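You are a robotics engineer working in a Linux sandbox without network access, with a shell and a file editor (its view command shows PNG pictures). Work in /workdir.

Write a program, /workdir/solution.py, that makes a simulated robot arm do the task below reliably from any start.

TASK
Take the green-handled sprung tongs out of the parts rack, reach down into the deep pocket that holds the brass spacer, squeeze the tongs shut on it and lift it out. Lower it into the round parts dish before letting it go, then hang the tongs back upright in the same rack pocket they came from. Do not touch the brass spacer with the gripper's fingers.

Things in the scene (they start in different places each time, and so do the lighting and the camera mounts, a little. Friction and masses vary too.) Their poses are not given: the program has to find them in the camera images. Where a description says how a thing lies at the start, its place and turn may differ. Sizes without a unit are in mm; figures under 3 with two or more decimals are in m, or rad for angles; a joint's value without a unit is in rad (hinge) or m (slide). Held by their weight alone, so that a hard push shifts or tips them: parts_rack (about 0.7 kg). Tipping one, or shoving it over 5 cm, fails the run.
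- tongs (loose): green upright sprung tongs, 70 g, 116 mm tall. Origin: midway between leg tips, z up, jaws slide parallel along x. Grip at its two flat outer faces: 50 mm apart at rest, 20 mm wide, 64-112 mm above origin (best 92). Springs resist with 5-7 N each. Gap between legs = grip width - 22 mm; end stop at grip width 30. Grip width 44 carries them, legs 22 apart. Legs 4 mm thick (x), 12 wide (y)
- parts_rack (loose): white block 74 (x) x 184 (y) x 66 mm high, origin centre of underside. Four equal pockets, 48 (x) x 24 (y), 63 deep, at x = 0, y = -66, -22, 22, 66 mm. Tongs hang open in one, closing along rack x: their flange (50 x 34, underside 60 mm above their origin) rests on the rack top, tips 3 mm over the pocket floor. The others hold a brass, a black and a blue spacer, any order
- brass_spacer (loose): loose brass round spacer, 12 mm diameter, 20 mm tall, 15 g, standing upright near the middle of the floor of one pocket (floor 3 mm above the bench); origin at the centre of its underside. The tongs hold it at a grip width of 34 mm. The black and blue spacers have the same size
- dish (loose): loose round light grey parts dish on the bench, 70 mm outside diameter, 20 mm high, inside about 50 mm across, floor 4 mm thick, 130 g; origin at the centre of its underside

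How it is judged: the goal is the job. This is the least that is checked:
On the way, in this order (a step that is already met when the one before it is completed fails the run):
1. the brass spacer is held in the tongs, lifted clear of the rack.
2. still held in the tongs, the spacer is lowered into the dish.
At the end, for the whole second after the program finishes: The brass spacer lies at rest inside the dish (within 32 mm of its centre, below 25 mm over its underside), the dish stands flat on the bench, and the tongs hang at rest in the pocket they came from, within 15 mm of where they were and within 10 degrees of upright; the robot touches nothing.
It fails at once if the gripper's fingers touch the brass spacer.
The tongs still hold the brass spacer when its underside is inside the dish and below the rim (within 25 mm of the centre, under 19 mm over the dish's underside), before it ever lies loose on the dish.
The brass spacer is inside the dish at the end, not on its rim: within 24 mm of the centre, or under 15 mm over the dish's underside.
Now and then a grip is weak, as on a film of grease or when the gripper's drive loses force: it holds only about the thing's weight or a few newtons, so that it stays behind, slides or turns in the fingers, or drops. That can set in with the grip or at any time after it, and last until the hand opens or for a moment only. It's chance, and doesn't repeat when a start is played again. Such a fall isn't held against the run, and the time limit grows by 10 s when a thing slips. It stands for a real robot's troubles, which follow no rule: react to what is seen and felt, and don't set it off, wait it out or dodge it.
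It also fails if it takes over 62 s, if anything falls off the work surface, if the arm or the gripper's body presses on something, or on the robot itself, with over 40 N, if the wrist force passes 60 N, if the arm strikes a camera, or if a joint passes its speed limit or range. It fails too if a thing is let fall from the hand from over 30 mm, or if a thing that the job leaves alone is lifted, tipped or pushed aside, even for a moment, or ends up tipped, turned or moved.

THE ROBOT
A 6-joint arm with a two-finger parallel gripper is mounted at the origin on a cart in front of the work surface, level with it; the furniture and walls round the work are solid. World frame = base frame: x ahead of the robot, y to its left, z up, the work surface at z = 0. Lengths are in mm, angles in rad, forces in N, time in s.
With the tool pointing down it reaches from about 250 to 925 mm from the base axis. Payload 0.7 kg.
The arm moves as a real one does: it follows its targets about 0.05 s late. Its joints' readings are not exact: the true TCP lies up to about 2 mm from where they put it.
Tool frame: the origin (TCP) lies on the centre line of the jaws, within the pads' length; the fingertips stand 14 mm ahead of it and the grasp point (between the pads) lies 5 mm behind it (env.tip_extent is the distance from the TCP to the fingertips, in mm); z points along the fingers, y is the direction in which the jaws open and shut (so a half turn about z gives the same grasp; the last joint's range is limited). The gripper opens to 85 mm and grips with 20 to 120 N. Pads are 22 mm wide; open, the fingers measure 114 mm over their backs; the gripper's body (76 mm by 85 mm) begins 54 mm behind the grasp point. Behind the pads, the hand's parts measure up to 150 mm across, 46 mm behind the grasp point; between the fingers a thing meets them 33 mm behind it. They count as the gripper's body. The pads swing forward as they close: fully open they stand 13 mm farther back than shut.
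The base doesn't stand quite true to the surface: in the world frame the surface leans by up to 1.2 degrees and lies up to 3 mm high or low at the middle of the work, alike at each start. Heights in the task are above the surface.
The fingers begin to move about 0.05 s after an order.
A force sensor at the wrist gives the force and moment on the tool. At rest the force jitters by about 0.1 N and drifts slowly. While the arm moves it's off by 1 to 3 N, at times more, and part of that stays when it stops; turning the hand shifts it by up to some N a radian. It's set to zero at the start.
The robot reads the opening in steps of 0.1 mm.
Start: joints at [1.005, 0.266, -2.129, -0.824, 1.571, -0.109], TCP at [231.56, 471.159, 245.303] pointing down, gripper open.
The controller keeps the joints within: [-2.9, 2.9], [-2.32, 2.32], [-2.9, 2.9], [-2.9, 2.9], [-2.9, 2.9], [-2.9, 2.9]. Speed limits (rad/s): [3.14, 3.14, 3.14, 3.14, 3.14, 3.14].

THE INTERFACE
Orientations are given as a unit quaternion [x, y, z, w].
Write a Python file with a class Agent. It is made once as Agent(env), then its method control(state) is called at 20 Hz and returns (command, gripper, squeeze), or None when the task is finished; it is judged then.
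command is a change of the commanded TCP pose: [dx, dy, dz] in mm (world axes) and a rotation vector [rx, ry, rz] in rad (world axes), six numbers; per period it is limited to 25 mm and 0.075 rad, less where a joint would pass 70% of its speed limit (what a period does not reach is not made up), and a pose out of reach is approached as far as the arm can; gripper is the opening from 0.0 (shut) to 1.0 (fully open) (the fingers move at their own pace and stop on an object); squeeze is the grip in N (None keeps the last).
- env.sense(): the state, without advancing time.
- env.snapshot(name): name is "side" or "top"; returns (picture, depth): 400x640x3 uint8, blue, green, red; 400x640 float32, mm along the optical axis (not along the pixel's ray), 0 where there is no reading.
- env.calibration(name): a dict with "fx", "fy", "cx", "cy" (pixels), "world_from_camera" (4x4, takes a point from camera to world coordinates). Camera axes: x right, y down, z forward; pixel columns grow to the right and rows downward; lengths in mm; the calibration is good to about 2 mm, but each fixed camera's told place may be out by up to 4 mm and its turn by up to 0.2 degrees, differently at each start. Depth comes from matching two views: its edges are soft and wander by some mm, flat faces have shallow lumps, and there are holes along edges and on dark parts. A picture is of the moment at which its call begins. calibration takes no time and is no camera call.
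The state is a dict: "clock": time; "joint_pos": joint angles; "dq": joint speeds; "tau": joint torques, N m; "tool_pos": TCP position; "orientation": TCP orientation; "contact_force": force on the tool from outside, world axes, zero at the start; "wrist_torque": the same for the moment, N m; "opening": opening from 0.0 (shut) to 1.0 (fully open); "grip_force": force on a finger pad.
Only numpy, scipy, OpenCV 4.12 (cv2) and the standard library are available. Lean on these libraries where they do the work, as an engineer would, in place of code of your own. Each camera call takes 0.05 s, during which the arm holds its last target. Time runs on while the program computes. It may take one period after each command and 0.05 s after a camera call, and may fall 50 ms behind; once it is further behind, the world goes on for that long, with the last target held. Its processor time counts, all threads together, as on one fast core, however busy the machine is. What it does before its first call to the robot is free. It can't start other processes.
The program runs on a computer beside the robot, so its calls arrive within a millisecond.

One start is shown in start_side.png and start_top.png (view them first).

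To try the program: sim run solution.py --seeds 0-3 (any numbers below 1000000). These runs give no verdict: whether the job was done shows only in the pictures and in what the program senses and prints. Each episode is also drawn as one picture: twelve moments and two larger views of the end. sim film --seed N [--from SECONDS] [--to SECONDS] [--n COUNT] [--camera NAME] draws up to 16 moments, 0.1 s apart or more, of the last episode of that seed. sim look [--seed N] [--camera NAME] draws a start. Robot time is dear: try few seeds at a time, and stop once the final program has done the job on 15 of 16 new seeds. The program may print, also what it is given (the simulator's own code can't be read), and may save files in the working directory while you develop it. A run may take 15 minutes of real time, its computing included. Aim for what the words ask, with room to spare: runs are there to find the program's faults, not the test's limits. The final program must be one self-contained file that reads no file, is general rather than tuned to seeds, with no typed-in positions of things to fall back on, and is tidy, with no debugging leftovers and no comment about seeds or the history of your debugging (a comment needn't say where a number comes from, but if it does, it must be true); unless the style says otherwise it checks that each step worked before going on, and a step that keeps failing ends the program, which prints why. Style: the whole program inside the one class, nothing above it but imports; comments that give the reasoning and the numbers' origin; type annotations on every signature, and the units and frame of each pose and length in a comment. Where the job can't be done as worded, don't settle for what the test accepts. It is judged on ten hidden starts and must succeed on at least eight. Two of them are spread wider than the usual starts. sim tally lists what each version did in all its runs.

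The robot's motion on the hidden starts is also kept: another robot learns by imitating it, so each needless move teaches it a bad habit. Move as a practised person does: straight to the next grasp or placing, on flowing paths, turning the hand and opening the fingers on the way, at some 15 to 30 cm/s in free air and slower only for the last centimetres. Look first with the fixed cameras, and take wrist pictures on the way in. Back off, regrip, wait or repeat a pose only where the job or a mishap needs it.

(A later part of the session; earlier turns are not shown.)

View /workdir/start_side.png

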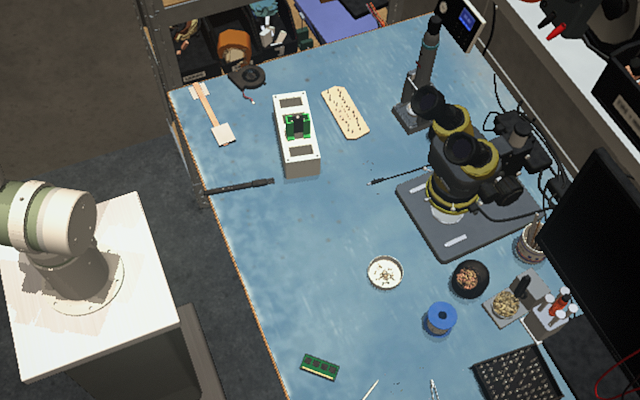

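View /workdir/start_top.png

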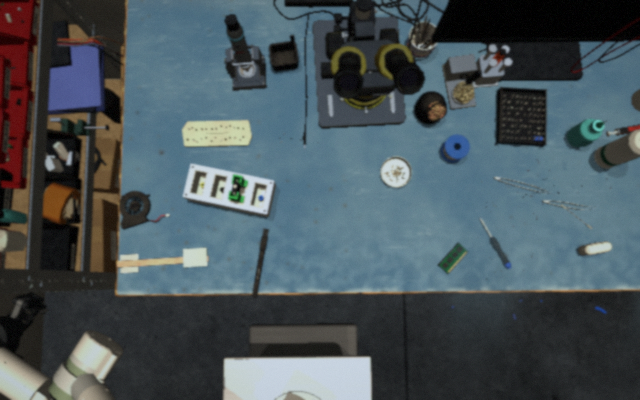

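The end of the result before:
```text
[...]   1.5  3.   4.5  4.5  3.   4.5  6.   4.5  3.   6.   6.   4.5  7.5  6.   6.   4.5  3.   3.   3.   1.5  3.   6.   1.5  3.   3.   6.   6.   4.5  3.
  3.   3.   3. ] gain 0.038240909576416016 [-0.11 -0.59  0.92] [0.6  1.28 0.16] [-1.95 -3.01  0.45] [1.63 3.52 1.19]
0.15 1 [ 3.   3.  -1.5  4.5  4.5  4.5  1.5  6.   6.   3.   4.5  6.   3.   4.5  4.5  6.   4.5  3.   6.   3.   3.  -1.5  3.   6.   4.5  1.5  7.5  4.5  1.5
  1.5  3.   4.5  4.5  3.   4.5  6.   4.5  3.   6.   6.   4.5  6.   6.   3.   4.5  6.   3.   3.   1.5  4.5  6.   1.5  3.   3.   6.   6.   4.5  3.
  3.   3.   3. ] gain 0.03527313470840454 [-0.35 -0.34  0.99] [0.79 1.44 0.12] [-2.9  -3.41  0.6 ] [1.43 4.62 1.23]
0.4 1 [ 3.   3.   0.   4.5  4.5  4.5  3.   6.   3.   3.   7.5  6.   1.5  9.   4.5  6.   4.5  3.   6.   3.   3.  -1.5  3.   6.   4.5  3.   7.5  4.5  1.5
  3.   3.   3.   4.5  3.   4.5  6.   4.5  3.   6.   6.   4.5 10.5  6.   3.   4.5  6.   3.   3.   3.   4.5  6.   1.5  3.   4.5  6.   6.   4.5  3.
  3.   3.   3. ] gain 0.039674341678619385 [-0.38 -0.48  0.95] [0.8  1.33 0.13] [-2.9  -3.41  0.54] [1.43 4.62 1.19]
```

```bash
cd /workdir; cp solution.py old1.py; cat > solution.py <<'E'
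import itertools
from typing import Any, Callable, Generator, NamedTuple, Optional

import cv2
import numpy as np
from scipy.interpolate import make_interp_spline
from scipy.ndimage import map_coordinates
from scipy.optimize import least_squares
from scipy.spatial.transform import Rotation


class Agent:
    """Moves the brass spacer from the rack to the dish with the tongs, then hangs the tongs back.

    Lengths are in mm, angles in rad, forces in N and times in s. A pose is a 4x4 matrix. Unless a
    comment names another frame, poses and points are in the bench frame: the world frame tipped
    and raised so that the bench top is z = 0. The rack's and the tongs' own frames are those of the
    task description, so the pose of the tongs is the pose of the point between their tips.

    Each camera is some mm out, about as much as the legs have to spare in a pocket. So both cameras
    are shifted to agree on the rack, and the arm is then shifted to agree with them: gripping centres
    the tongs between the fingers, so the tongs show where the hand really is.

    The job is a generator that yields one command per period. A step that goes wrong raises Mishap;
    the program then takes stock, and carries on from whatever state things are in.
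    """

    Command = tuple[np.ndarray, float, float]  # change of TCP pose (mm, rad, world axes), opening 0..1, squeeze in N
    Steps = Generator[Command, None, Any]

    class Mishap(Exception):
        """A step went wrong in a way that looking again and retrying may mend."""

    class Failure(Exception):
        """The job cannot go on."""

    class View(NamedTuple):
        """One picture, with the camera that took it."""
        image: np.ndarray   # blue, green, red, as shares of the rack's white
        depth: np.ndarray   # mm along the optical axis
        matrix: np.ndarray  # intrinsics, pixels
        pose: np.ndarray    # camera in the bench frame, mm

    class Stop(NamedTuple):
        """A waypoint of a move."""
        pose: np.ndarray                            # TCP in the bench frame, mm
        speed: float                                # mm/s on the way to it
        blend: float = 0.0                          # mm before and after it over which the corner is rounded
        check: Optional[Callable[[], None]] = None  # called in passing

    # Sizes from the task description, mm; x and y in the rack frame, heights above the bench.
    RACK_HALF = (37.0, 92.0)
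    RACK_TOP = 66.0
    POCKET_Y = (-66.0, -22.0, 22.0, 66.0)
    POCKET_HALF = (24.0, 12.0)
    POCKET_FLOOR = 3.0
    HANG_Z = 6.0  # tips of the hanging tongs
    DISH_FLOOR = 4.0
    DISH_RADIUS = 35.0
    GRIP_Z = 91.0  # grasp point in the tongs frame: the best 92, less 1 as the pads stand back when open

    # Heights of the tips above the bench, mm.
    CLEAR_Z = 76.0   # the tips, and a spacer reaching 4 below them, are out of the pocket
    CRUISE_Z = 98.0  # leaves room above CLEAR_Z for a half circle between neighbouring pockets

    # Widths between the pads, mm.
    FULL_WIDTH = 85.0
    OPEN_WIDTH = 74.0  # 12 to spare on each side of the tongs, twice the cameras' likely error
    REST_WIDTH = 50.0
    CARRY_WIDTH = 44.0
    SHUT_WIDTH = 24.0  # past the tongs' end stop, so that the full squeeze builds up
    # As measured at SQUEEZE, the opening reads 31.5 on the spacer and 29.5 on the empty tongs.
    # A spacer caught by its ends is 8 longer.
    LOADED_WIDTHS = (30.5, 42.0)
    SQUEEZE = 20.0  # N; the gripper's least leaves 13 N over the springs for a 0.15 N spacer

    # The part of the bench that is searched, mm: the arm's reach ahead of the cart.
    WORK_MIDDLE = (525.0, 0.0)
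    WORK_HALF = (300.0, 552.0)
    # Room kept from tall things, mm from the hand's axis: the gripper's body (43) and the error of depth edges.
    HAND_ROOM = 56.0
    # Least green that counts as the tongs, mm^2; measured, they show 600 to 1600 even when held.
    TONGS_AREA = 400.0

    PERIOD = 0.05  # s
    FAST = 260.0   # mm/s in free air
    BRISK = 150.0  # mm/s straight up, and down through open space
    ENTER = 85.0   # mm/s into a pocket: if the tips meet the rim, the arm stops within their slide in the pads
    SLOW = 50.0    # mm/s for the last centimetres
    TOUCH = 12.0   # mm/s when feeling for a surface; the arm (about 13 N/mm, measured) stops at some 10 N
    ACCEL = 700.0  # mm/s^2, gentle enough not to swing the tongs in the 6 N carrying grip
    MM_PER_RAD = 250.0  # a turn counts as this much path, which keeps it under 0.075 rad per period at FAST
    TRIES = 8

    def __init__(self, env: Any) -> None:
        self.env = env
        self.state: dict[str, Any] = {}
        self.bench = np.eye(4)  # bench frame in the cameras' world frame, mm
        self.arm = np.eye(4)    # bench frame in the arm's world frame, mm
        self.camera_shift = {"top": np.zeros(3), "side": np.zeros(3)}  # mm, bench axes
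        self.white = {"top": np.ones(3), "side": np.ones(3)}
        self.first: dict[str, Agent.View] = {}  # the pictures at the start
        self.lookout = np.eye(4)  # TCP pose at the start, which leaves both cameras a clear view
        self.target = np.eye(4)   # commanded TCP pose
        self.width = self.FULL_WIDTH  # commanded opening, mm
        self.rack = np.eye(4)  # pose of the rack
        self.dish = np.zeros(3)  # centre of the dish's underside
        self.tall = np.zeros((0, 3))  # points on things that the hand cannot pass over
        self.home = 0  # index of the tongs' own pocket
        self.tongs: Optional[np.ndarray] = None   # pose of the tongs when not held, if known
        self.spacer: Optional[np.ndarray] = None  # pose under the spacer, x the way to close on it, if known
        self.hold: Optional[np.ndarray] = None    # pose of the held tongs in the tool frame, at CARRY_WIDTH
        self.overhang = 0.0  # mm that the held spacer reaches below the tips
        self.loaded = False     # the spacer is in the tongs
        self.shaky = False      # the grip has slipped or is askew, and is to be renewed
        self.delivered = False  # the spacer has been set down in the dish
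        self.steps = self._job()

    def control(self, state: dict[str, Any]) -> Optional[Command]:
        self.state = state
        try:
            return next(self.steps, None)
        except self.Failure as why:
            print(f"Giving up: {why}.")
            return None

    # ---------------------------------------------------------------- the job

    def _job(self) -> Steps:
        self._survey()
        self.target = self.lookout = self._tool(self.state)
        for _ in range(self.TRIES):
            try:
                yield from self._work()
                print("Done: the spacer is in the dish and the tongs hang in their pocket.")
                return
            except self.Mishap as why:
                print(f"At {self.state['clock']:.1f} s: {why}.")
                yield from self._take_stock()
        raise self.Failure(f"things went wrong {self.TRIES} times")

    def _work(self) -> Steps:
        """Does whichever step is next until the job is seen to be done."""
        while True:
            if self.hold is None:
                if self.tongs is None or self.spacer is None:
                    yield from self._search()
                if self.delivered and self._pocket_of(self.tongs[:3, 3]) == self.home:
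                    return
                yield from self._take_tongs()
            elif self.shaky and self._over_spacer_pocket():
                # The nearest place to renew the grip; a held spacer goes back where it stood.
                yield from self._hang_tongs(self.spacer)
            elif self.loaded:
                yield from self._deliver()
            elif self.shaky or self.delivered or self.spacer is None:
                yield from self._hang_tongs(self._pocket(self.home, 0))
            else:
                yield from self._pick_spacer()

    def _take_tongs(self) -> Steps:
        grasp = self._grasp()  # TCP pose
        self.width = self.OPEN_WIDTH
        stops = [self.Stop(self._raised(grasp, 15), self.BRISK), self.Stop(grasp, self.ENTER)]
        if not self._is_over(grasp):
            # The curve ends 35 mm up, as the fingertips come level with the top of the tongs.
            stops.insert(0, self.Stop(self._raised(grasp, 100), self.FAST, 65))
        yield from self._move(stops)
        yield from self._set_fingers(self.CARRY_WIDTH)
        if self.state["grip_force"] < 2.0 or abs(self._opening() - self.CARRY_WIDTH) > 2.0:  # the springs give 5 to 7 N
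            raise self.Mishap("the fingers did not close on the tongs")

        self.shaky = grasp[2, 2] > -0.99  # a slanting hand only serves to put fallen tongs back in the rack
        if not self.shaky:
            area, seen = self._match_tongs([self._look("side")], self.tongs, self.CARRY_WIDTH, np.eye(3)[:2], 6)
            if area < self.TONGS_AREA:
                raise self.Mishap("the tongs are not seen between the fingers")
            tool = self._tool(self.state)
            shift = self._pose(tool[:3, 1] * ((seen - tool)[:3, 3] @ tool[:3, 1]))  # along the jaws, bench axes
            self.arm, self.target = self.arm @ np.linalg.inv(shift), shift @ self.target
        self.hold = np.linalg.inv(self._tool(self.state)) @ self.tongs
        self.hold[1, 3] -= self._apply(self.hold, (0, 0, self.GRIP_Z))[1]  # centred between the pads

    def _pick_spacer(self) -> Steps:
        floor = self.spacer[2, 3]
        # The squeeze swings the pads 2 mm down, and the flange must still clear the rack by 1 mm.
        # Elsewhere the tips go lower, to reach under the middle of a spacer lying on its side.
        depth = floor + (6.0 if self._pocket_of(self.spacer[:3, 3]) is not None else 4.0)
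        goal = self._placing(self.spacer, depth)  # TCP pose
        yield from self._move(self._route(goal) + self._descent(goal, [(self.CLEAR_Z - depth, self.BRISK),
                                                                       (18, self.ENTER), (0, self.SLOW)]))
        yield from self._set_fingers(self.SHUT_WIDTH)
        if self._opening() > self.LOADED_WIDTHS[1]:
            raise self.Mishap("the tongs did not shut")
        if self._opening() < self.LOADED_WIDTHS[0]:
            self.spacer = None
            raise self.Mishap("the tongs shut on nothing")
        self.loaded, self.overhang = True, self._tips()[2, 3] - floor

    def _deliver(self) -> Steps:
        # The hand turns as the base does: that spares the last joint and keeps the tongs in the side camera's view.
        tips = self._tips()
        yaw = np.arctan2(tips[1, 0], tips[0, 0]) + self._bearing(self.dish) - self._bearing(tips[:3, 3])
        place = self._pose(self.dish, self._lean(self.dish)) @ self._pose(turn=(0, 0, yaw))  # pose of the tongs
        goal = self._placing(place, self.DISH_FLOOR + self.overhang)  # TCP pose
        yield from self._set_down(self._route(goal), goal, 25.0, self.BRISK)
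        if self._opening() < self.LOADED_WIDTHS[0]:
            raise self.Mishap("the spacer is gone from the tongs")
        self.loaded, self.delivered, self.spacer = False, True, place
        yield from self._set_fingers(self.CARRY_WIDTH)

    def _hang_tongs(self, pocket: np.ndarray) -> Steps:
        """Hangs the tongs at `pocket` (a pose whose height is ignored) and lets go."""
        height = self.CLEAR_Z - self.HANG_Z  # mm of straight descent
        goal = self._placing(pocket, self.HANG_Z)  # TCP pose
        route = self._route(goal)
        if self.shaky and route:
            # Tongs that sit askew are measured afresh just over the pocket.
            yield from self._move(route + [self.Stop(self._raised(goal, height + 6), self.BRISK)])
            yield from self._take_stock()
            if self.hold is None:
                raise self.Mishap("the tongs fell")
            goal, route = self._placing(pocket, self.HANG_Z), []
        yield from self._set_down(route, goal, height, self.BRISK)
        self.hold, self.loaded = None, False
        yield from self._set_fingers(self.OPEN_WIDTH)
        if self.delivered or self.shaky and goal[2, 2] > -0.99:
            # 55 mm takes the fingertips clear of the tongs.
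            yield from self._move([self.Stop(self.target @ self._pose((0, 0, -55)), self.BRISK)])
        self.tongs = self._tongs_hanging_at(self._pocket_of(pocket[:3, 3]))
        if self.tongs is None:
            raise self.Mishap("the tongs are not seen hanging in the pocket")
        if self.delivered and not any(self._spacer_seen_in_dish(name) for name in self.first):
            self.spacer = None
            raise self.Mishap("the spacer is not seen in the dish")

    def _set_down(self, route: list[Stop], goal: np.ndarray, look_at: float, speed: float) -> Steps:
        """Follows `route`, checks the hold `look_at` mm over `goal` (TCP pose), and lowers until the load is borne.

        The height is known to about 2 mm, so feeling starts 4 mm above it and ends 5 mm below.
        """
        stops = self._descent(goal, [(look_at, speed)])
        stops = route + [stop._replace(check=self._see_hold) for stop in stops]
        stops += self._descent(goal, [(15, self.SLOW if self.shaky else self.ENTER), (4, self.SLOW)], stops)
        stops.append(self.Stop(self._raised(goal, -5), self.TOUCH))
        borne = yield from self._move(stops, feel_below=goal[2, 3] + 3.5)
        if not borne and self._slide() < 2.0:
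            # In a weak grip the tongs slide up instead of pressing; anything else means they are still in the air.
            raise self.Mishap("nothing was met where the surface should be")

    # ---------------------------------------------------------------- mishaps

    def _take_stock(self) -> Steps:
        """Comes to rest and finds out what is still held, and how."""
        for _ in range(4):
            yield self._order(self.target)
        if np.linalg.norm((self._tool(self.state) - self.target)[:3, 3]) > 5.0:  # the arm has dropped part of a command
            self.target = self._tool(self.state)
        if self.hold is not None:
            self.shaky = True
            if self.loaded and not self.LOADED_WIDTHS[0] < self._opening() < self.LOADED_WIDTHS[1]:
                self._spacer_let_go()
            if not self.loaded and not self._fingers_empty():
                yield from self._set_fingers(self.CARRY_WIDTH)
            if not self._fingers_empty():
                self._measure_hold()
                return
            beneath = self._pocket_of(self._tips()[:3, 3] * (1, 1, 0))
        else:
            beneath = None if self.tongs is None else self._pocket_of(self.tongs[:3, 3])
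        self.hold = None
        yield from self._set_fingers(self.OPEN_WIDTH)
        self.tongs = self._tongs_hanging_at(beneath)

    def _spacer_let_go(self) -> None:
        """Notes where the spacer can be, now that the tongs have lost it."""
        self.loaded = False
        tips = self._tips()[:3, 3]
        # Under 15 mm its underside was well below the dish's rim, so it had been lowered in.
        if np.linalg.norm((tips - self.dish)[:2]) < 15 and tips[2] - self.overhang < 15:
            self.delivered, self.spacer = True, self._pose(self.dish)
        elif not (self._over_spacer_pocket() and (self._fingers_empty() or tips[2] < 25)):
            self.spacer = None

    def _search(self) -> Steps:
        """Takes the empty hand out of the cameras' way and finds the tongs and the spacer anew."""
        rise = max(self.lookout[2, 3] - self.target[2, 3], 0.0)
        yield from self._move([self.Stop(self._raised(self.target, rise), self.BRISK, 30),
                               self.Stop(self.lookout, self.FAST)])
        views = {name: self._look(name) for name in self.first}
        if self.tongs is None:
            self.tongs = self._find_fallen_tongs(views)
        hanging_home = self._pocket_of(self.tongs[:3, 3]) == self.home
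        if hanging_home:  # fallen tongs may hide the spacer and the dish, so they are put back first
            self.dish = self._find_dish(views)
            self.spacer = self._find_fallen_spacer(views["top"])
            self.delivered &= bool(np.linalg.norm((self.spacer[:3, 3] - self.dish)[:2]) < self.DISH_RADIUS - 5)

    # ---------------------------------------------------------------- holding

    def _opening(self) -> float:
        """Measured width between the pads, mm."""
        return self.FULL_WIDTH * self.state["opening"]

    def _fingers_empty(self) -> bool:
        """Whether the fingers have reached their commanded width (to 2 mm) with nothing pushing back."""
        return self.state["grip_force"] < 1.0 and self._opening() < self.width + 2.0

    def _hold_now(self) -> np.ndarray:
        """Pose of the tongs in the tool frame, mm, allowing for the pads' 13 mm swing (close to a parabola)."""
        swing = 13.0 * (self.CARRY_WIDTH ** 2 - self._opening() ** 2) / self.FULL_WIDTH ** 2
        return self._pose((0, 0, swing)) @ self.hold

    def _tips(self) -> np.ndarray:
        """Pose of the held tongs at the commanded TCP pose."""
        return self.target @ self._hold_now()

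    def _over_spacer_pocket(self) -> bool:
        """Whether the tips are within 8 mm of straight over the spacer's place in a pocket."""
        return (self.spacer is not None and self._pocket_of(self.spacer[:3, 3]) is not None
                and np.linalg.norm((self._tips() - self.spacer)[:2, 3]) < 8.0)

    def _feel_hold(self) -> None:
        """Raises Mishap if the fingers no longer feel what they should be holding."""
        if self.hold is None:
            return
        if self._fingers_empty():
            raise self.Mishap("the tongs slipped out of the fingers")
        if self.loaded and not self.LOADED_WIDTHS[0] < self._opening() < self.LOADED_WIDTHS[1]:
            raise self.Mishap("the tongs lost the spacer")
        if not self.shaky and self._opening() > self.CARRY_WIDTH + 2.0:
            raise self.Mishap("the springs forced the fingers open")

    def _jaw_width(self) -> float:
        """Width over the held tongs, mm; squeezed on the spacer it is 34, though the opening reads less."""
        return float(np.clip(self._opening(), 34.0, self.REST_WIDTH))

    def _slide(self) -> float:
        """How far the tongs are seen to have slid up in the fingers, mm along their own z; 0 if hidden."""
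        self.state = self.env.sense()
        expected = self._tool(self.state) @ self._hold_now()
        area, seen = self._match_tongs([self._look("side")], expected, self._jaw_width(), expected[:3, [0, 2]].T, 12)
        return float((seen - expected)[:3, 3] @ expected[:3, 2]) if area > self.TONGS_AREA else 0.0

    def _see_hold(self) -> None:
        """Raises Mishap if the tongs have slid; in a sound grip the reading stayed within 3.5 mm."""
        slide = self._slide()
        if abs(slide) > 5.0 and self.target[2, 2] < -0.95:  # a slanting hand hides too much of them
            raise self.Mishap(f"the tongs slid {abs(slide):.0f} mm in the fingers")

    def _measure_hold(self) -> None:
        """Measures how the tongs have slid and turned between the pads."""
        tool = self._tool(self.state)
        expected = tool @ self._hold_now()
        slanting = tool[2, 2] > -0.9  # only then can the top camera see past the hand
        views = [self._look(name) for name in (("side", "top") if slanting else ("side",))]
        axes = np.eye(3) if slanting else expected[:3, [0, 2]].T
        fits = [self._match_tongs(views, self._turned(expected, (turn, 0, 0)), self._jaw_width(), axes, 12)
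                for turn in np.radians(np.arange(-45, 46, 3))]
        areas = np.array([area for area, _ in fits])
        # Tongs that had not turned gained at most 55 mm^2 from a wrong turn, so a turn must gain more.
        areas[len(fits) // 2] += 70.0
        if areas.max() > self.TONGS_AREA:
            self.hold = self.hold @ np.linalg.inv(expected) @ fits[areas.argmax()][1]

    def _grasp(self) -> np.ndarray:
        """TCP pose for gripping the loose tongs by their outer faces."""
        if abs(self.tongs[2, 0]) > 0.5:
            raise self.Failure("the tongs lie on one of the faces they are gripped by")
        # Lying tongs are taken with the hand slanting 0.65 rad; it slants by the rest to hang them.
        lean = np.arctan2(self.tongs[2, 1], self.tongs[2, 2])
        turn = np.clip(lean, -0.65, 0.65) - lean
        pads = self.tongs @ self._pose((0, 0, self.GRIP_Z), (turn, 0, 0))
        grasp = self._nearest([pads @ self._pose((0, 0, -5), np.pi * np.array([1, sign, 0]) / np.sqrt(2))
                               for sign in (1, -1)], 2.4)
        # The fingertips' corners (tool frame: 22 mm wide, 11 ahead at CARRY_WIDTH) stay 3 mm over what the tongs lie on.
        corners = self._apply(grasp, self._box((-11, -30, 0), (11, 30, 11)))
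        ground = self.RACK_TOP if grasp[2, 3] > self.RACK_TOP and self._over_rack(grasp[:3, 3], 10) else 0.0
        return self._raised(grasp, max(ground + 3 - corners[:, 2].min(), 0.0))

    def _placing(self, place: np.ndarray, z: float) -> np.ndarray:
        """TCP pose that puts the held tongs at the pose `place`, but with their tips `z` mm above the bench."""
        place = self._raised(place, z - place[2, 3])
        return self._nearest([place @ self._pose(turn=(0, 0, turn)) @ np.linalg.inv(self._hold_now())
                              for turn in (0, np.pi)], 2.8)

    def _nearest(self, poses: list[np.ndarray], limit: float) -> np.ndarray:
        """Of two TCP poses a half turn apart, the nearer one that keeps the last joint within `limit` rad."""
        def cost(pose: np.ndarray) -> float:
            turn = np.angle(complex(*pose[:2, 1]) / complex(*self.target[:2, 1]))
            joint = self.state["joint_pos"][5] + self._bearing(pose[:3, 3]) - self._bearing(self.target[:3, 3]) - turn
            return abs(turn) + 10.0 * (abs(joint) > limit)

        return min(poses, key=cost)

    # ---------------------------------------------------------------- paths

    def _is_over(self, goal: np.ndarray) -> bool:
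        """Whether the hand is within 12 mm and 0.3 rad of straight over `goal` (TCP pose)."""
        turn = Rotation.from_matrix(goal[:3, :3] @ self.target[:3, :3].T).magnitude()
        return bool(np.linalg.norm((goal - self.target)[:2, 3]) < 12.0 and turn < 0.3)

    def _route(self, goal: np.ndarray) -> list[Stop]:
        """Waypoints that lift the held tongs and bring them over `goal` (TCP pose); none if they are there."""
        if self._is_over(goal):
            return []
        tips, end = self._tips(), goal @ self._hold_now()
        above_goal = self._raised(goal, self.CRUISE_Z - end[2, 3])
        above_here = self._raised(self.target, max(above_goal[2, 3] - self.target[2, 3], 0.0))
        # Curves are tight at the rack, whose pockets want a straight 70 mm, and wide elsewhere.
        leave, arrive = (self.CRUISE_Z - self.CLEAR_Z if self._over_rack(pose[:3, 3], 20) else 60.0
                         for pose in (tips, end))
        stops = []
        if self._pocket_of(tips[:3, 3]) is not None:
            # Tongs that have slid down would catch on the rim, so they are checked before moving sideways.
            stops.append(self.Stop(self._raised(self.target, self.CLEAR_Z - 4 - tips[2, 3]), self.BRISK,
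                                   check=self._see_hold))
        stops.append(self.Stop(above_here, self.BRISK, leave))
        return stops + self._detour(above_here, above_goal) + [self.Stop(above_goal, self.FAST, arrive)]

    def _descent(self, goal: np.ndarray, stages: list[tuple[float, float]],
                 before: Optional[list[Stop]] = None) -> list[Stop]:
        """Waypoints straight down to `goal` (TCP pose) from stages of (mm above it, mm/s).

        Stages that the hand is already below are left out, except the last.
        """
        start = self.target[2, 3] - goal[2, 3] if self._is_over(goal) and not before else np.inf
        return [self.Stop(self._raised(goal, height), speed) for height, speed in stages
                if height < start or height <= 4]

    def _detour(self, start: np.ndarray, end: np.ndarray) -> list[Stop]:
        """A waypoint that bows the level way between two TCP poses round a tall thing, if one is too near."""
        way = (end - start)[:2, 3]
        shares = np.clip((self.tall[:, :2] - start[:2, 3]) @ way / (way @ way + 1e-9), 0, 1)
        offsets = start[:2, 3] + shares[:, None] * way - self.tall[:, :2]
        gaps = np.where((shares > 0) & (shares < 1), np.linalg.norm(offsets, axis=1), np.inf)
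        if gaps.min(initial=np.inf) > self.HAND_ROOM:
            return []
        worst = gaps.argmin()
        turn = Rotation.from_matrix(end[:3, :3] @ start[:3, :3].T).as_rotvec()
        via = self._pose(turn=shares[worst] * turn) @ start
        # The side towards the base is the open one; 10 mm extra makes up for the rounded corner.
        aside = offsets[worst] / gaps[worst] * -np.sign(offsets[worst] @ self.tall[worst, :2])
        via[:3, 3] = (*(self.tall[worst, :2] + (self.HAND_ROOM + 10) * aside), end[2, 3])
        return [self.Stop(via, self.FAST, 40)]

    def _lean(self, point: np.ndarray) -> np.ndarray:
        """Turn (rotation vector, bench axes) that leans the hand over `point` clear of tall things; mostly none."""
        offsets = point[:2] - self.tall[:, :2]
        gaps = np.linalg.norm(offsets, axis=1)
        needs = (self.HAND_ROOM - gaps) / (self.tall[:, 2] - self.CRUISE_Z)
        if needs.max(initial=0.0) <= 0:
            return np.zeros(3)
        return min(needs.max(), 0.25) * np.cross((0, 0, 1), -point / np.linalg.norm(point))

    # ---------------------------------------------------------------- moving

    def _tool(self, state: dict[str, Any]) -> np.ndarray:
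        """Measured TCP pose."""
        turn = Rotation.from_quat(state["orientation"]).as_rotvec()
        return np.linalg.inv(self.arm) @ self._pose(state["tool_pos"], turn)

    def _order(self, target: np.ndarray) -> Command:
        """The command that takes the commanded TCP pose to `target`."""
        was, new = self.arm @ self.target, self.arm @ target  # world frame
        self.target = target
        turn = Rotation.from_matrix(new[:3, :3] @ was[:3, :3].T).as_rotvec()
        return np.r_[(new - was)[:3, 3], turn], self.width / self.FULL_WIDTH, self.SQUEEZE

    def _set_fingers(self, width: float) -> Steps:
        """Moves the fingers to `width` mm and waits until they are there or have stopped on something."""
        self.width = width
        for tick in range(20):
            before = self._opening()
            yield self._order(self.target)
            if abs(self._opening() - width) < 1.0 or (tick > 1 and abs(self._opening() - before) < 0.3):
                return

    def _move(self, stops: list[Stop], feel_below: float = -np.inf) -> Steps:
        """Flows through `stops`, minding the hold. Returns True on touching down with the TCP below `feel_below` mm."""
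        poses, checks = self._plan(stops)
        forces = [self.state["contact_force"][2]]
        for tick, pose in enumerate(poses):
            step = (pose - self.target)[:3, 3]
            yield self._order(pose)
            # The sensor's offset wanders, so a push is judged against the last 0.4 s. Measured noise
            # is about 0.5 N at TOUCH and up to 3 N at speed.
            push = self.state["contact_force"][2] - np.median(forces[-8:])
            forces.append(self.state["contact_force"][2])
            if pose[2, 3] < feel_below and push > 2.0:
                return True
            if step[2] < 0 and push > 7.0:
                yield self._order(self._raised(self._tool(self.state), 3))
                raise self.Mishap("met something on the way down")
            try:
                self._feel_hold()
                if tick in checks:
                    checks[tick]()
            except self.Mishap:
                for share in (0.6, 0.3):  # a dead stop would swing loosely held tongs
                    yield self._order(self._pose(share * step * (1, 1, 0)) @ self.target)
                raise
        return False

    def _plan(self, stops: list[Stop]) -> tuple[np.ndarray, dict[int, Callable[[], None]]]:
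        """One TCP pose per period along the rounded path through `stops`, and the checks by period."""
        # Path points have six numbers, all mm: the position, and the turn from the start times MM_PER_RAD.
        origin = self.target[:3, :3]
        knots = np.array([np.r_[pose[:3, 3], self.MM_PER_RAD * Rotation.from_matrix(pose[:3, :3] @ origin.T).as_rotvec()]
                          for pose in [self.target] + [stop.pose for stop in stops]])
        legs = np.diff(knots, axis=0)
        lengths = np.linalg.norm(legs, axis=1) + 1e-9
        points, limits, marks = [knots[:1]], [[stops[0].speed]], []
        for i, stop in enumerate(stops):
            here, corner = points[-1][-1], knots[i + 1]
            room = np.linalg.norm(corner - here)
            blend = 0.0
            if i + 1 < len(stops):  # a leg is shared with the next corner, if that is rounded too
                blend = min(stop.blend, room, max(lengths[i + 1] / 2, lengths[i + 1] - stops[i + 1].blend))
            entry = corner - blend * legs[i] / lengths[i]
            points.append(np.linspace(here, entry, 3)[1:])
            limits.append([stop.speed] * 2)
            marks.append(sum(map(len, points)) - 1)
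            if blend > 0:
                t = np.linspace(0, 1, int(8 * blend) + 3)[1:, None]
                leave = corner + blend * legs[i + 1] / lengths[i + 1]
                points.append((1 - t) ** 2 * entry + 2 * t * (1 - t) * corner + t ** 2 * leave)
                limits.append([max(stop.speed, stops[i + 1].speed)] * len(t))
        path = np.vstack(points)
        arc = np.r_[0, np.cumsum(np.linalg.norm(np.diff(path, axis=0), axis=1) + 1e-6)]
        even, step = np.linspace(0, arc[-1], int(2 * arc[-1]) + 5, retstep=True)
        path, limit = make_interp_spline(arc, path, k=1)(even), np.concatenate(limits)[np.searchsorted(arc, even)]

        # The squared speed is held down by the limits, by the bends, and by ACCEL in both directions.
        bend = np.r_[0, np.linalg.norm(np.diff(path, 2, axis=0), axis=1), 0] / step ** 2
        square = np.minimum(limit ** 2, self.ACCEL / (bend + 1e-9))
        square[[0, -1]] = 0
        gain = 2 * self.ACCEL * even
        square = np.minimum(np.minimum.accumulate(square - gain) + gain,
                            np.minimum.accumulate((square + gain)[::-1])[::-1] - gain)
        speed = np.sqrt(np.maximum(square, 0))
        times = np.r_[0, np.cumsum(2 * step / (speed[1:] + speed[:-1] + 1e-9))]

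        ticks = np.linspace(0, times[-1], int(times[-1] / self.PERIOD) + 2)[1:]
        samples = make_interp_spline(times, path, k=1)(ticks)
        poses = np.tile(np.eye(4), (len(ticks), 1, 1))
        poses[:, :3, 3] = samples[:, :3]
        poses[:, :3, :3] = Rotation.from_rotvec(samples[:, 3:] / self.MM_PER_RAD).as_matrix() @ origin
        return poses, {int(np.searchsorted(ticks, np.interp(arc[mark], even, times))): stop.check
                       for mark, stop in zip(marks, stops) if stop.check}

    # ---------------------------------------------------------------- seeing

    def _look(self, name: str) -> View:
        return self._view(name, *self.env.snapshot(name))

    def _view(self, name: str, image: np.ndarray, depth: np.ndarray) -> View:
        """A picture with all that is known so far about its camera's place and colours."""
        told = self.env.calibration(name)
        matrix = np.array([[told["fx"], 0, told["cx"]], [0, told["fy"], told["cy"]], [0, 0, 1]])
        pose = self._pose(self.camera_shift[name]) @ np.linalg.inv(self.bench) @ np.asarray(told["world_from_camera"])
        return self.View(image / self.white[name].astype(np.float32), depth, matrix, pose)

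    def _survey(self) -> None:
        """Finds everything from one picture by each camera."""
        shots = {name: self.env.snapshot(name) for name in ("top", "side")}

        def views() -> dict[str, Agent.View]:
            return {name: self._view(name, *shot) for name, shot in shots.items()}

        self.bench = self.arm = self._fit_bench(list(views().values()))
        seen = views()
        top_rack, self.white["top"] = self._fit_rack(seen["top"], self._guess_rack(seen["top"]))
        side_rack, self.white["side"] = self._fit_rack(seen["side"], top_rack)
        half = (side_rack - top_rack)[:3, 3] / 2  # the cameras' errors are independent, so the mean is best
        self.rack, self.camera_shift = self._pose(half) @ top_rack, {"top": half, "side": -half}
        self.first = views()

        fits = [self._fit_hanging(self.first["side"], index) for index in range(len(self.POCKET_Y))]
        self.home = int(np.argmax([area for area, _ in fits]))
        area, self.tongs = fits[self.home]
        if area < self.TONGS_AREA:
            raise self.Failure("no tongs are seen in the rack")
        self.spacer = self._find_spacer(self.first["top"])
        self.dish = self._find_dish(self.first)
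        # The hand's wide parts travel over 200 mm up. Points within 300 mm of x = 0 are the robot and its shelf.
        points = self._cloud(self.first["top"]._replace(depth=cv2.medianBlur(self.first["top"].depth, 5)), 2)
        self.tall = points[(points[..., 2] > 200) & (points[..., 0] > self.lookout_reach())]

    def lookout_reach(self) -> float:
        return 350.0

    def _fit_bench(self, views: list[View]) -> np.ndarray:
        """Pose of the bench frame in the world frame, mm, from the depth of the bare bench within reach."""
        slopes, middles = [], []
        for view in views:
            points = self._cloud(view, 4).reshape(-1, 3)  # world frame, as the bench frame is not yet set
            points = points[(abs(points[:, 2]) < 25) & (points[:, 0] > 250) & (np.hypot(*points[:, :2].T) < 750)]
            terms = np.c_[points[:, :2], np.ones(len(points))]
            flat = np.ones(len(points), bool)
            for band in (12, 8, 6, 6):  # mm, narrowing to the depth noise, which sheds the low clutter
                plane = np.linalg.lstsq(terms[flat], points[flat, 2], rcond=None)[0]
                flat = abs(terms @ plane - points[:, 2]) < band
            slopes.append(plane[:2])
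            middles.append(points[flat].mean(0))
        slope, middle = np.mean(slopes, 0), np.mean(middles, 0)
        # Depth was found up to 8 mm out, the bench is within 3: the measured height is only half believed.
        middle[2] = np.clip(middle[2] / 2, -3, 3)
        return self._pose(middle, (slope[1], -slope[0], 0)) @ self._pose(-middle * (1, 1, 0))

    def _guess_rack(self, top: View) -> np.ndarray:
        """Rough pose of the rack: the best place for a pale, raised rim of its size with dark around it."""
        step = 4.0  # mm per cell
        patch, points = self._ortho(top, self._pose((*self.WORK_MIDDLE, self.RACK_TOP)), self.WORK_HALF, step)
        heights = cv2.remap(self._cloud(top, 2)[..., 2].astype(np.float32),
                            self._project(top, points).astype(np.float32) / 2, None, cv2.INTER_NEAREST)
        # Depth edges wander, so the raised area is widened and the colour left to give the outline.
        raised = cv2.dilate((abs(heights - self.RACK_TOP) < 25).astype(np.uint8), np.ones((5, 5), np.uint8))
        pale = patch.min(-1) * raised
        pale = np.clip(pale / np.percentile(pale[raised > 0], 95), 0, 1)
        y, x = np.mgrid[-28:29, -28:29] * step
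        best, guess = 0.25, None  # the rack scored 0.5 to 0.7
        for yaw in np.radians(np.arange(-90, 90, 5)):
            outside = np.maximum(abs(x * np.cos(yaw) + y * np.sin(yaw)) - self.RACK_HALF[0],
                                 abs(y * np.cos(yaw) - x * np.sin(yaw)) - self.RACK_HALF[1])
            rim, around = abs(outside + 6) < 6, abs(outside - 6) < 6  # the rim is 13 mm wide
            scores = cv2.filter2D(pale, -1, rim / rim.sum() - around / around.sum(), borderType=cv2.BORDER_CONSTANT)
            if scores.max() > best:
                best, guess = scores.max(), self._pose(points.reshape(-1, 3)[scores.argmax()] * (1, 1, 0), (0, 0, yaw))
        if guess is None:
            raise self.Failure("the rack is not seen")
        return guess

    def _fit_rack(self, view: View, rack: np.ndarray) -> tuple[np.ndarray, np.ndarray]:
        """Refines the pose `rack` on the edges of its top. Also returns the colour of that top."""
        half_x, half_y = self.RACK_HALF
        edge = np.array([(s * half_x, y, self.RACK_TOP, s, 0, 0) for s in (-1, 1) for y in range(-86, 87, 4)]
                        + [(x, s * half_y, self.RACK_TOP, 0, s, 0) for s in (-1, 1) for x in range(-30, 31, 3)])
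        points, outward = edge[:, :3], edge[:, 3:]  # rack frame
        # Unknowns: shift in x and y, turn, and how far blur has swollen the outline in x and in y.
        terms = np.c_[outward[:, :2], np.cross(points, outward)[:, 2], abs(outward[:, :2])]

        def misfit(change: np.ndarray, found: np.ndarray) -> np.ndarray:
            return terms @ change - found

        lightness = view.image.min(-1)
        for span in (16, 10, 4, 4):  # mm each way; at first as much as the two cameras can disagree
            along = np.arange(-span, span + 0.1, 0.5)
            pixels = self._project(view, self._apply(rack, points[:, None] + along[:, None] * outward[:, None]))
            profiles = map_coordinates(lightness, [pixels[..., 1], pixels[..., 0]], order=1)
            fall = np.maximum(-np.gradient(profiles, axis=1), 0) ** 3 + 1e-9  # the cube picks the steepest
            fit = least_squares(misfit, np.zeros(5), loss="soft_l1", f_scale=0.5, ftol=1e-4,
                                args=(fall @ along / fall.sum(1),))
            rack = rack @ self._pose((*fit.x[:2], 0), (0, 0, fit.x[2]))
        if np.mean(abs(fit.fun) < 1.5) < 0.5 or abs(fit.x[3:]).max() > 2.5:  # mm; a pixel is about 2
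            raise self.Failure("the rack's outline does not fit the picture")
        columns, rows = self._project(view, self._apply(rack, points - 5 * outward)).round().astype(int).T
        return rack, np.percentile(view.image[rows, columns], 70, axis=0)

    def _find_spacer(self, top: View) -> np.ndarray:
        """Pose under the brass spacer, which stands near the middle of a pocket."""
        best, spacer = 0.05, None  # the brass spacer scored 0.1 or more
        for index in set(range(len(self.POCKET_Y))) - {self.home}:
            # 15 mm up is the middle of what shows: its top and a little of its side.
            patch, points = self._ortho(top, self._pocket(index, self.POCKET_FLOOR + 15), (20, 10), 0.5)
            # Warm light can tint a pocket's wall; the top-hat drops whatever is longer than 20 mm.
            brass = cv2.morphologyEx(self._brass(patch), cv2.MORPH_TOPHAT, np.ones((1, 41), np.uint8))
            strength = np.percentile(brass, 97)
            if strength > best:
                weight = np.maximum(brass - strength / 2, 0)
                best, spacer = strength, self._pocket(index, self.POCKET_FLOOR)
                spacer[:2, 3] = np.tensordot(weight, points[..., :2], 2) / weight.sum()
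        if spacer is None:
            raise self.Failure("no brass spacer is seen in the rack")
        return spacer

    def _find_dish(self, views: dict[str, View]) -> np.ndarray:
        """Centre of the dish's underside: a grey ring of its size with the blue bench around it."""
        def search(view: Agent.View, centre: Any, half: tuple[float, float], step: float) -> tuple[float, np.ndarray]:
            patch, points = self._ortho(view, self._pose((*centre[:2], 10)), half, step)  # at half its height
            # Blueness against the bench's own is the same in light and in shadow.
            blue = (patch[..., 0] - patch[..., 2]) / (patch[..., 0] + patch[..., 2] + 0.01)
            grey = np.clip(1.75 - 2.5 * blue / np.percentile(blue, 70), 0, 1) * np.clip(patch.min(-1) / 0.15 - 1, 0, 1)
            margin = round(44 / step)
            outside = np.hypot(*np.mgrid[-margin:margin + 1, -margin:margin + 1]) * step - self.DISH_RADIUS
            ring, around = (outside > -11) & (outside < 0), (outside >= 0) & (outside < 9)
            scores = cv2.filter2D(grey, -1, ring / ring.sum() - around / around.sum())[margin:-margin, margin:-margin]
            return scores.max(), points[margin:-margin, margin:-margin].reshape(-1, 3)[scores.argmax()]

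        _, rough = search(views["top"], self.WORK_MIDDLE, self.WORK_HALF, 3.0)
        fits = [search(view, rough, (60, 60), 1.0) for view in views.values()]
        centres = [centre for score, centre in fits if score > 0.62]  # the dish scored 0.72 or more, clutter up to 0.62
        if not centres:
            raise self.Failure("the dish is not seen")
        return np.mean(centres, 0) * (1, 1, 0)

    def _match_tongs(self, views: list[View], pose: np.ndarray, width: float, axes: np.ndarray,
                     reach: int) -> tuple[float, np.ndarray]:
        """Slides the outline of the green jaws, `width` mm over the faces, by up to `reach` pixels from `pose`.

        Returns the green area that it then covers (mm^2, mean over `views`), and the pose of the tongs
        moved accordingly along `axes` (unit vectors in the bench frame, one per row).
        """
        zoom = 3
        # Tongs frame: each jaw is a handle on half a flange, both 14 mm thick as read off the pictures.
        boxes = self._apply(pose, [self._box((s * width / 2, -half, 60), (s * (width / 2 - 14), half, top))
                                   for s in (-1, 1) for half, top in ((10, 112), (17, 64))])
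        middle = self._apply(pose, (0, 0, 80))
        areas, equations = [], [np.zeros((1, len(axes) + 1))]
        for view in views:
            corners = self._project(view, boxes)
            low = np.floor(corners.min((0, 1))) - 1
            size = (np.ceil(corners.max((0, 1))) + 2 - low).astype(int)
            outline = np.zeros(size[::-1] * zoom, np.float32)
            for box in corners:
                hull = cv2.convexHull(np.round(((box - low + 0.5) * zoom - 0.5) * 16).astype(np.int32))
                cv2.fillConvexPoly(outline, hull, 1.0, shift=4)
            patch = cv2.getRectSubPix(view.image, tuple(size + 2 * reach), tuple(low + (size - 1) / 2))
            green = self._green(patch)
            # Bright pixels speak against the outline; dark ones hardly do, as they may be the hand in front of it.
            against = np.clip((patch.max(-1) - 0.15) / 0.3, 0.15, 1)
            evidence = cv2.resize(green - (1 - green) * against, None, fx=zoom, fy=zoom)
            scores = cv2.GaussianBlur(cv2.matchTemplate(evidence, outline, cv2.TM_CCORR), (0, 0), 1.0)
            _, score, _, peak = cv2.minMaxLoc(scores)
            cell = np.linalg.norm(middle - view.pose[:3, 3]) / view.matrix[0, 0] / zoom  # mm
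            areas.append(max(score, 0.0) * cell ** 2)
            if areas[-1] > self.TONGS_AREA / 2:
                per_mm = self._project(view, middle + axes) - self._project(view, middle)
                equations.append(np.c_[per_mm.T, np.array(peak) / zoom - reach])
        system = np.vstack(equations)
        shift = np.linalg.lstsq(system[:, :-1], system[:, -1], rcond=None)[0] @ axes
        return float(np.mean(areas)), self._pose(shift) @ pose

    def _fit_hanging(self, side: View, index: int) -> tuple[float, np.ndarray]:
        """Green area (mm^2) and pose of open tongs hanging in pocket `index`; 4 pixels is their 6 mm play."""
        return self._match_tongs([side], self._pocket(index, self.HANG_Z), self.REST_WIDTH, np.eye(3)[:2], 4)

    def _tongs_hanging_at(self, index: Optional[int]) -> Optional[np.ndarray]:
        """Pose of the tongs, if a new picture shows them hanging in pocket `index`."""
        if index is None:
            return None
        area, pose = self._fit_hanging(self._look("side"), index)
        offset = self._apply(np.linalg.inv(self._pocket(index, self.HANG_Z)), pose[:3, 3])  # rack axes
        return pose if area > 1.5 * self.TONGS_AREA and abs(offset).max() < 8.0 else None

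    def _newly(self, colour: Callable[[np.ndarray], np.ndarray], name: str, view: View) -> np.ndarray:
        """How much more of a colour `view` shows than the clutter did at the start, per pixel."""
        before = colour(self.first[name].image)
        rack = self._apply(self.rack, self._box((-40, -95, 0), (40, 95, 125)))  # the rack with the tongs in it
        cv2.fillConvexPoly(before, cv2.convexHull(self._project(view, rack).astype(np.int32)), 0.0)
        return np.maximum(colour(view.image) - before, 0)

    def _spacer_seen_in_dish(self, name: str) -> bool:
        """Whether camera `name` shows new brass in the dish; the spacer there scored 0.11 or more."""
        view = self._look(name)
        view = view._replace(image=self._newly(self._brass, name, view))
        patch, _ = self._ortho(view, self._pose(self.dish + (0, 0, 15)), (24, 24), 1.0)
        return bool(cv2.blur(patch, (7, 7)).max() > 0.07)

    def _find_fallen_spacer(self, top: View) -> np.ndarray:
        """Pose under the spacer wherever it lies, with x across its length."""
        brass = top._replace(image=self._newly(self._brass, "top", top))
        patch, points = self._ortho(brass, self._pose((*self.WORK_MIDDLE, 0)), self.WORK_HALF, 2.0)
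        patch = cv2.blur(patch, (5, 5))
        if patch.max() < 0.06:
            raise self.Failure("the spacer is nowhere to be seen")
        pixel = self._project(top, points.reshape(-1, 3)[patch.argmax()])

        # What it lies on follows from where its ray crosses the level of the rack's top.
        crossing = self._unproject(top, pixel, self.RACK_TOP)
        pocket = self._pocket_of(crossing * (1, 1, 0))
        if pocket is not None:
            floor = self.POCKET_FLOOR
        elif self._over_rack(crossing, 0):
            floor = self.RACK_TOP
        else:
            in_dish = np.linalg.norm(self._unproject(top, pixel, 10)[:2] - self.dish[:2]) < self.DISH_RADIUS
            floor = self.DISH_FLOOR if in_dish else 0.0

        patch, points = self._ortho(brass, self._pose(self._unproject(top, pixel, floor + 10)), (18, 18), 0.5)
        blob = points[patch > patch.max() / 2][:, :2]
        spread, directions = np.linalg.eigh(np.cov(blob.T))
        yaw = np.arctan2(self.rack[1, 0], self.rack[0, 0])
        if pocket is None and spread[1] > 1.5 * spread[0]:  # on its side the ratio is (20 / 12)^2, less blur
            yaw = np.arctan2(directions[1, 0], directions[0, 0])
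        spacer = self._pose((*blob.mean(0), floor), (0, 0, yaw))
        if pocket is not None:  # the legs have 9 mm of play in x and 6 in y; 2 is kept in hand
            middle = self._pocket(pocket, floor)
            spacer = middle @ self._pose(np.clip((np.linalg.inv(middle) @ spacer)[:3, 3], (-7, -4, 0), (7, 4, 0)))
        return spacer

    def _find_fallen_tongs(self, views: dict[str, View]) -> np.ndarray:
        """Pose of the tongs, standing, leaning or lying, from both cameras."""
        top = views["top"]
        green = cv2.blur(self._newly(self._green, "top", top), (25, 25))  # pixels: about the size of the handles
        _, amount, _, pixel = cv2.minMaxLoc(green)
        if amount < 0.12:
            raise self.Failure("the tongs are nowhere to be seen")
        heights = self._cloud(top, 1)[pixel[1] - 6:pixel[1] + 7, pixel[0] - 6:pixel[0] + 7, 2]
        middle = self._unproject(top, np.array(pixel), max(np.nanmedian(heights) - 5, 12))
        # The green jaws look much the same from either end, so the legs must be seen too: as a change that is not blue.
        steel = {name: (abs(view.image - self.first[name].image).max(-1) > 0.06) * (view.image[..., 0] < 1.2 * view.image[..., 2])
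                 for name, view in views.items()}
        legs = np.array([(x, 0, z) for x in (-16, 16) for z in range(4, 56, 3)])  # tongs frame

        def rate(pose: np.ndarray, reach: int) -> tuple[float, np.ndarray]:
            area, pose = self._match_tongs(list(views.values()), pose, self.REST_WIDTH, np.eye(3), reach)
            seen = [map_coordinates(steel[name].astype(np.uint8), self._project(view, self._apply(pose, legs)).T[::-1],
                                    order=0).mean() for name, view in views.items()]
            return area + 300 * np.mean(seen), pose  # the legs show about 300 mm^2

        turns = [(yaw, lean, 0) for yaw in range(0, 360, 15) for lean in (0, 30, 60, 80, 98)]
        turns += [(yaw, 90, 90) for yaw in range(0, 360, 15)]
        fits = [rate(self._pose(middle, turn) @ self._pose((0, 0, -85)), 12)
                for turn in Rotation.from_euler("ZXZ", turns, degrees=True).as_rotvec()]
        refined = []
        for index in np.argsort([-score for score, _ in fits])[:3]:
            score, pose = fits[index]
            for step, axis in itertools.product((0.12, 0.06, 0.06, 0.03), np.r_[np.eye(3), -np.eye(3)]):
                new_score, new_pose = rate(self._turned(pose, step * axis), 4)
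                if new_score > score:
                    score, pose = new_score, new_pose
            refined.append((score, pose))
        score, pose = refined[np.argmax([score for score, _ in refined])]
        if score < 2 * self.TONGS_AREA:
            raise self.Failure("the green that is seen does not fit the tongs")
        if pose[2, 2] > 0.96:  # within 16 degrees of upright, they can only be at rest quite upright
            pose = self._turned(pose, pose[:3, :3].T @ np.cross(pose[:3, 2], (0, 0, 1)))
            pocket = self._pocket_of(pose[:3, 3])
            if pocket is not None and pose[2, 3] < self.HANG_Z + 8:
                pose = self._fit_hanging(views["side"], pocket)[1]
        return pose

    @staticmethod
    def _green(image: np.ndarray) -> np.ndarray:
        """0 to 1 per pixel; a ratio, so that shadow does not matter. The 0.04 quiets the noise in black."""
        lead = image[..., 1] - np.maximum(image[..., 0], image[..., 2])
        return np.clip((lead / (image[..., 1] + 0.04) - 0.05) / 0.15, 0, 1)

    @staticmethod
    def _brass(image: np.ndarray) -> np.ndarray:
        """Yellowness per pixel: 0 for white, blue, green and red, about 0.2 for brass."""
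        return np.maximum(np.minimum(image[..., 2], 1.3 * image[..., 1]) - image[..., 0], 0) / (image.sum(-1) + 0.1)

    # ---------------------------------------------------------------- geometry

    def _pocket(self, index: int, z: float) -> np.ndarray:
        """Pose on the axis of pocket `index`, `z` mm above the bench."""
        return self.rack @ self._pose((0, self.POCKET_Y[index], z))

    def _pocket_of(self, point: np.ndarray) -> Optional[int]:
        """Index of the pocket that `point` is down in, if any."""
        x, y, z = self._apply(np.linalg.inv(self.rack), point)
        for index, middle in enumerate(self.POCKET_Y):
            if abs(x) < self.POCKET_HALF[0] and abs(y - middle) < self.POCKET_HALF[1] and z < self.RACK_TOP - 10:
                return index
        return None

    def _over_rack(self, point: np.ndarray, margin: float) -> bool:
        """Whether `point` is within the rack's outline grown by `margin` mm."""
        return bool(np.all(abs(self._apply(np.linalg.inv(self.rack), point)[:2]) < np.add(self.RACK_HALF, margin)))

    def _project(self, view: View, points: np.ndarray) -> np.ndarray:
        """Pixels (column, row) of `points`."""
        rays = self._apply(np.linalg.inv(view.pose), points) @ view.matrix.T
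        return rays[..., :2] / rays[..., 2:]

    def _unproject(self, view: View, pixel: np.ndarray, z: float) -> np.ndarray:
        """The point seen at `pixel` that is `z` mm above the bench."""
        ray = view.pose[:3, :3] @ np.linalg.solve(view.matrix, (*pixel, 1))
        return view.pose[:3, 3] + ray * (z - view.pose[2, 3]) / ray[2]

    def _cloud(self, view: View, stride: int) -> np.ndarray:
        """The point seen at every `stride`th pixel; NaN where there is no depth."""
        depth = view.depth[::stride, ::stride]
        rows, columns = np.indices(depth.shape) * stride
        rays = np.dstack([columns, rows, np.ones_like(rows)]) @ np.linalg.inv(view.matrix).T
        return self._apply(view.pose, rays * np.where(depth > 0, depth, np.nan)[..., None])

    def _ortho(self, view: View, plane: np.ndarray, half: tuple[float, float],
               step: float) -> tuple[np.ndarray, np.ndarray]:
        """The picture on a grid in the xy plane of the pose `plane` (`half` size and `step` in mm), and its points."""
        x, y = np.meshgrid(*(np.arange(-h, h + step / 2, step) for h in half))
        points = self._apply(plane, np.dstack([x, y, np.zeros_like(x)]))
        return cv2.remap(view.image, self._project(view, points).astype(np.float32), None, cv2.INTER_LINEAR), points

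    def _turned(self, tongs: np.ndarray, turn: Any) -> np.ndarray:
        """The pose `tongs` turned about their grasp point by the rotation vector `turn` (tongs axes)."""
        return tongs @ self._pose((0, 0, self.GRIP_Z), turn) @ self._pose((0, 0, -self.GRIP_Z))

    def _raised(self, pose: np.ndarray, height: float) -> np.ndarray:
        """`pose` moved `height` mm up from the bench."""
        return self._pose((0, 0, height)) @ pose

    @staticmethod
    def _bearing(point: np.ndarray) -> float:
        """Direction of `point` from the arm's base, rad."""
        return float(np.arctan2(point[1], point[0]))

    @staticmethod
    def _pose(position: Any = (0, 0, 0), turn: Any = (0, 0, 0)) -> np.ndarray:
        """Pose from a position (mm) and a rotation vector (rad), in whatever frame they are given."""
        pose = np.eye(4)
        pose[:3, :3] = cv2.Rodrigues(np.array(turn, float))[0]
        pose[:3, 3] = position
        return pose

    @staticmethod
    def _apply(pose: np.ndarray, points: Any) -> np.ndarray:
        """`points` (mm) taken from the frame of `pose` to the frame that it is given in."""
        return np.asarray(points) @ pose[:3, :3].T + pose[:3, 3]

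    @staticmethod
    def _box(low: Any, high: Any) -> np.ndarray:
        """The eight corners of the box between two opposite ones, in their frame, mm."""
        return np.array(list(itertools.product(*zip(low, high))), float)
E
python3 - <<'E'
s=open('/workdir/solution.py').read()
s=s.replace('''    def lookout_reach(self) -> float:
        return 350.0

''','').replace("self.lookout_reach())]","350)]").replace("Points within 300 mm of x = 0 are the robot and its shelf.","Points nearer than x = 350 mm are the robot itself.")
open('/workdir/solution.py','w').write(s)
E
cat > t2.py <<'E'
from t import *
cv2.setNumThreads(1)
for d in load():
    t=time.process_time();a=mk(d);t=time.process_time()-t;a.state=d['state'];a.target=a._tool(a.state)
    br=sorted(np.percentile(cv2.morphologyEx(a._brass(a._ortho(a.first['top'],a._pocket(i,18),(20,10),.5)[0]),cv2.MORPH_TOPHAT,np.ones((1,41),np.uint8)),97) for i in range(4) if i!=a.home)
    g=np.linalg.norm(a.tall[:,:2]-a.dish[:2],axis=1);p=a._pocket_of(a.spacer[:3,3])
    print('%.2f'%t,a.home,p,np.array(br[1:]),(np.linalg.inv(a._pocket(p,3))@a.spacer)[:2,3],a.dish[:2],'area %.0f'%a._fit_hanging(a.first['side'],a.home)[0],'gap %.0f'%g.min(),a.tall[g.argmin()],a._lean(a.dish),len(a._detour(a.spacer,a._pose(a.dish))))
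E
OMP_NUM_THREADS=1 python3 t2.py
```

```text
0.20 1 0 [0.01 0.2 ] [-0.11  0.81] [ 456.5 -174. ] area 1526 gap 178 [ 632.75 -199.36  342.38] [0. 0. 0.] 0
0.19 1 2 [0.01 0.17] [-0.54 -0.95] [ 487.5 -121.5] area 1430 gap 148 [632.76 -93.02 343.91] [0. 0. 0.] 0
0.18 1 2 [0.01 0.18] [-1.32 -0.08] [ 505.5 -215. ] area 1390 gap 129 [ 633.55 -200.07  339.4 ] [0. 0. 0.] 0
0.18 0 2 [0.01 0.19] [-0.38 -0.15] [ 482.5 -206. ] area 1347 gap 161 [ 643.09 -208.81  335.94] [0. 0. 0.] 0
0.18 3 1 [0.03 0.16] [-2.44 -1.74] [ 600. -276.] area 1315 gap 67 [ 640.37 -222.69  341.58] [0. 0. 0.] 1
0.18 0 2 [0.02 0.18] [ 0.94 -0.56] [ 474.  -129.5] area 1271 gap 158 [ 630.05 -107.98  336.53] [0. 0. 0.] 0
0.18 2 1 [0.02 0.14] [-1.91  0.91] [494.5 -96. ] area 1470 gap 140 [634.27 -87.63 343.44] [0. 0. 0.] 0
0.18 2 1 [0.05 0.22] [-0.82 -1.22] [ 458.5 -140.5] area 1483 gap 176 [ 631.88 -109.23  338.9 ] [0. 0. 0.] 0
0.18 2 3 [0.04 0.16] [-0.24  1.23] [ 531. -175.] area 1240 gap 105 [ 633.95 -193.62  344.52] [0. 0. 0.] 0
0.18 1 2 [0.02 0.2 ] [ 0.51 -1.57] [ 550. -184.] area 1268 gap 88 [ 637.65 -192.05  345.71] [0. 0. 0.] 0
0.18 3 1 [0.01 0.17] [0.3  0.75] [ 562.  -310.5] area 1620 gap 122 [ 650.87 -226.37  350.79] [0. 0. 0.] 0
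0.18 2 0 [0.03 0.2 ] [0.71 0.58] [ 576.  -234.5] area 1311 gap 67 [ 639.99 -213.22  334.32] [0. 0. 0.] 0
0.18 3 2 [0.03 0.16] [-2.26 -0.08] [ 452.5 -184.5] area 1404 gap 177 [ 628.7  -197.71  341.54] [0. 0. 0.] 0
0.19 2 0 [0.01 0.17] [-2.05  0.94] [ 428.5 -250.5] area 1233 gap 213 [ 638.61 -212.76  338.39] [0. 0. 0.] 0
0.18 1 0 [0.01 0.14] [-0.38 -0.25] [ 413.5 -103. ] area 1392 gap 210 [ 623.99 -104.14  345.21] [0. 0. 0.] 0
0.19 2 0 [0.01 0.19] [-1.48 -1.01] [ 386.5 -241.5] area 1334 gap 255 [ 637.66 -194.69  343.21] [0. 0. 0.] 0
0.18 1 2 [0.01 0.17] [ 0.78 -0.41] [ 492.  -165.5] area 905 gap 148 [ 637.86 -190.    333.62] [0. 0. 0.] 0
0.19 2 3 [0.   0.15] [-1.5   3.51] [ 483.5 -279. ] area 1356 gap 167 [ 633.68 -206.36  346.82] [0. 0. 0.] 0
0.19 3 0 [0.02 0.16] [-0.59  0.3 ] [434. -84.] area 1371 gap 194 [ 626.72 -101.84  339.07] [0. 0. 0.] 0
0.19 0 1 [0.01 0.16] [-2.75  1.4 ] [ 501. -287.] area 1308 gap 154 [ 640.5  -221.42  328.  ] [0. 0. 0.] 0
0.18 0 3 [0.01 0.21] [1.31 2.91] [ 580.5 -135.5] area 1484 gap 55 [ 630.3  -113.02  341.54] [-0.   -0.01  0.  ] 1
0.19 0 2 [0.   0.17] [ 0.95 -0.98] [ 527. -121.] area 1291 gap 109 [ 635.82 -108.85  332.78] [0. 0. 0.] 0
0.18 2 0 [0.02 0.17] [ 1.36 -0.03] [ 563. -184.] area 1164 gap 71 [ 633.41 -194.42  336.83] [0. 0. 0.] 0
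0.19 2 0 [0.   0.15] [-1.36 -0.8 ] [ 406. -148.] area 1315 gap 225 [ 628.18 -112.58  345.63] [0. 0. 0.] 0
0.18 2 1 [0.01 0.21] [ 1.24 -0.33] [ 439.5 -136.5] area 1361 gap 196 [630.44 -94.04 336.69] [0. 0. 0.] 0
0.17 1 3 [0.01 0.11] [ 1.01 -1.07] [ 498.5 -282.5] area 1315 gap 157 [ 639.59 -214.06  338.07] [0. 0. 0.] 0
0.17 2 1 [0.01 0.17] [1.06 1.11] [ 564.5 -176.5] area 1255 gap 80 [ 642.19 -195.81  341.33] [0. 0. 0.] 0
0.17 0 1 [0.02 0.16] [ 0.85 -2.3 ] [ 449.  -229.5] area 1136 gap 192 [ 639.13 -199.93  342.7 ] [0. 0. 0.] 0
0.17 2 3 [0.01 0.16] [-1.06 -0.59] [ 472.  -175.5] area 1293 gap 162 [ 631.85 -202.68  352.42] [0. 0. 0.] 0
0.18 1 0 [0.02 0.18] [-0.18  0.64] [ 488.5 -205.5] area 1124 gap 152 [ 640.61 -206.76  333.88] [0. 0. 0.] 0
```

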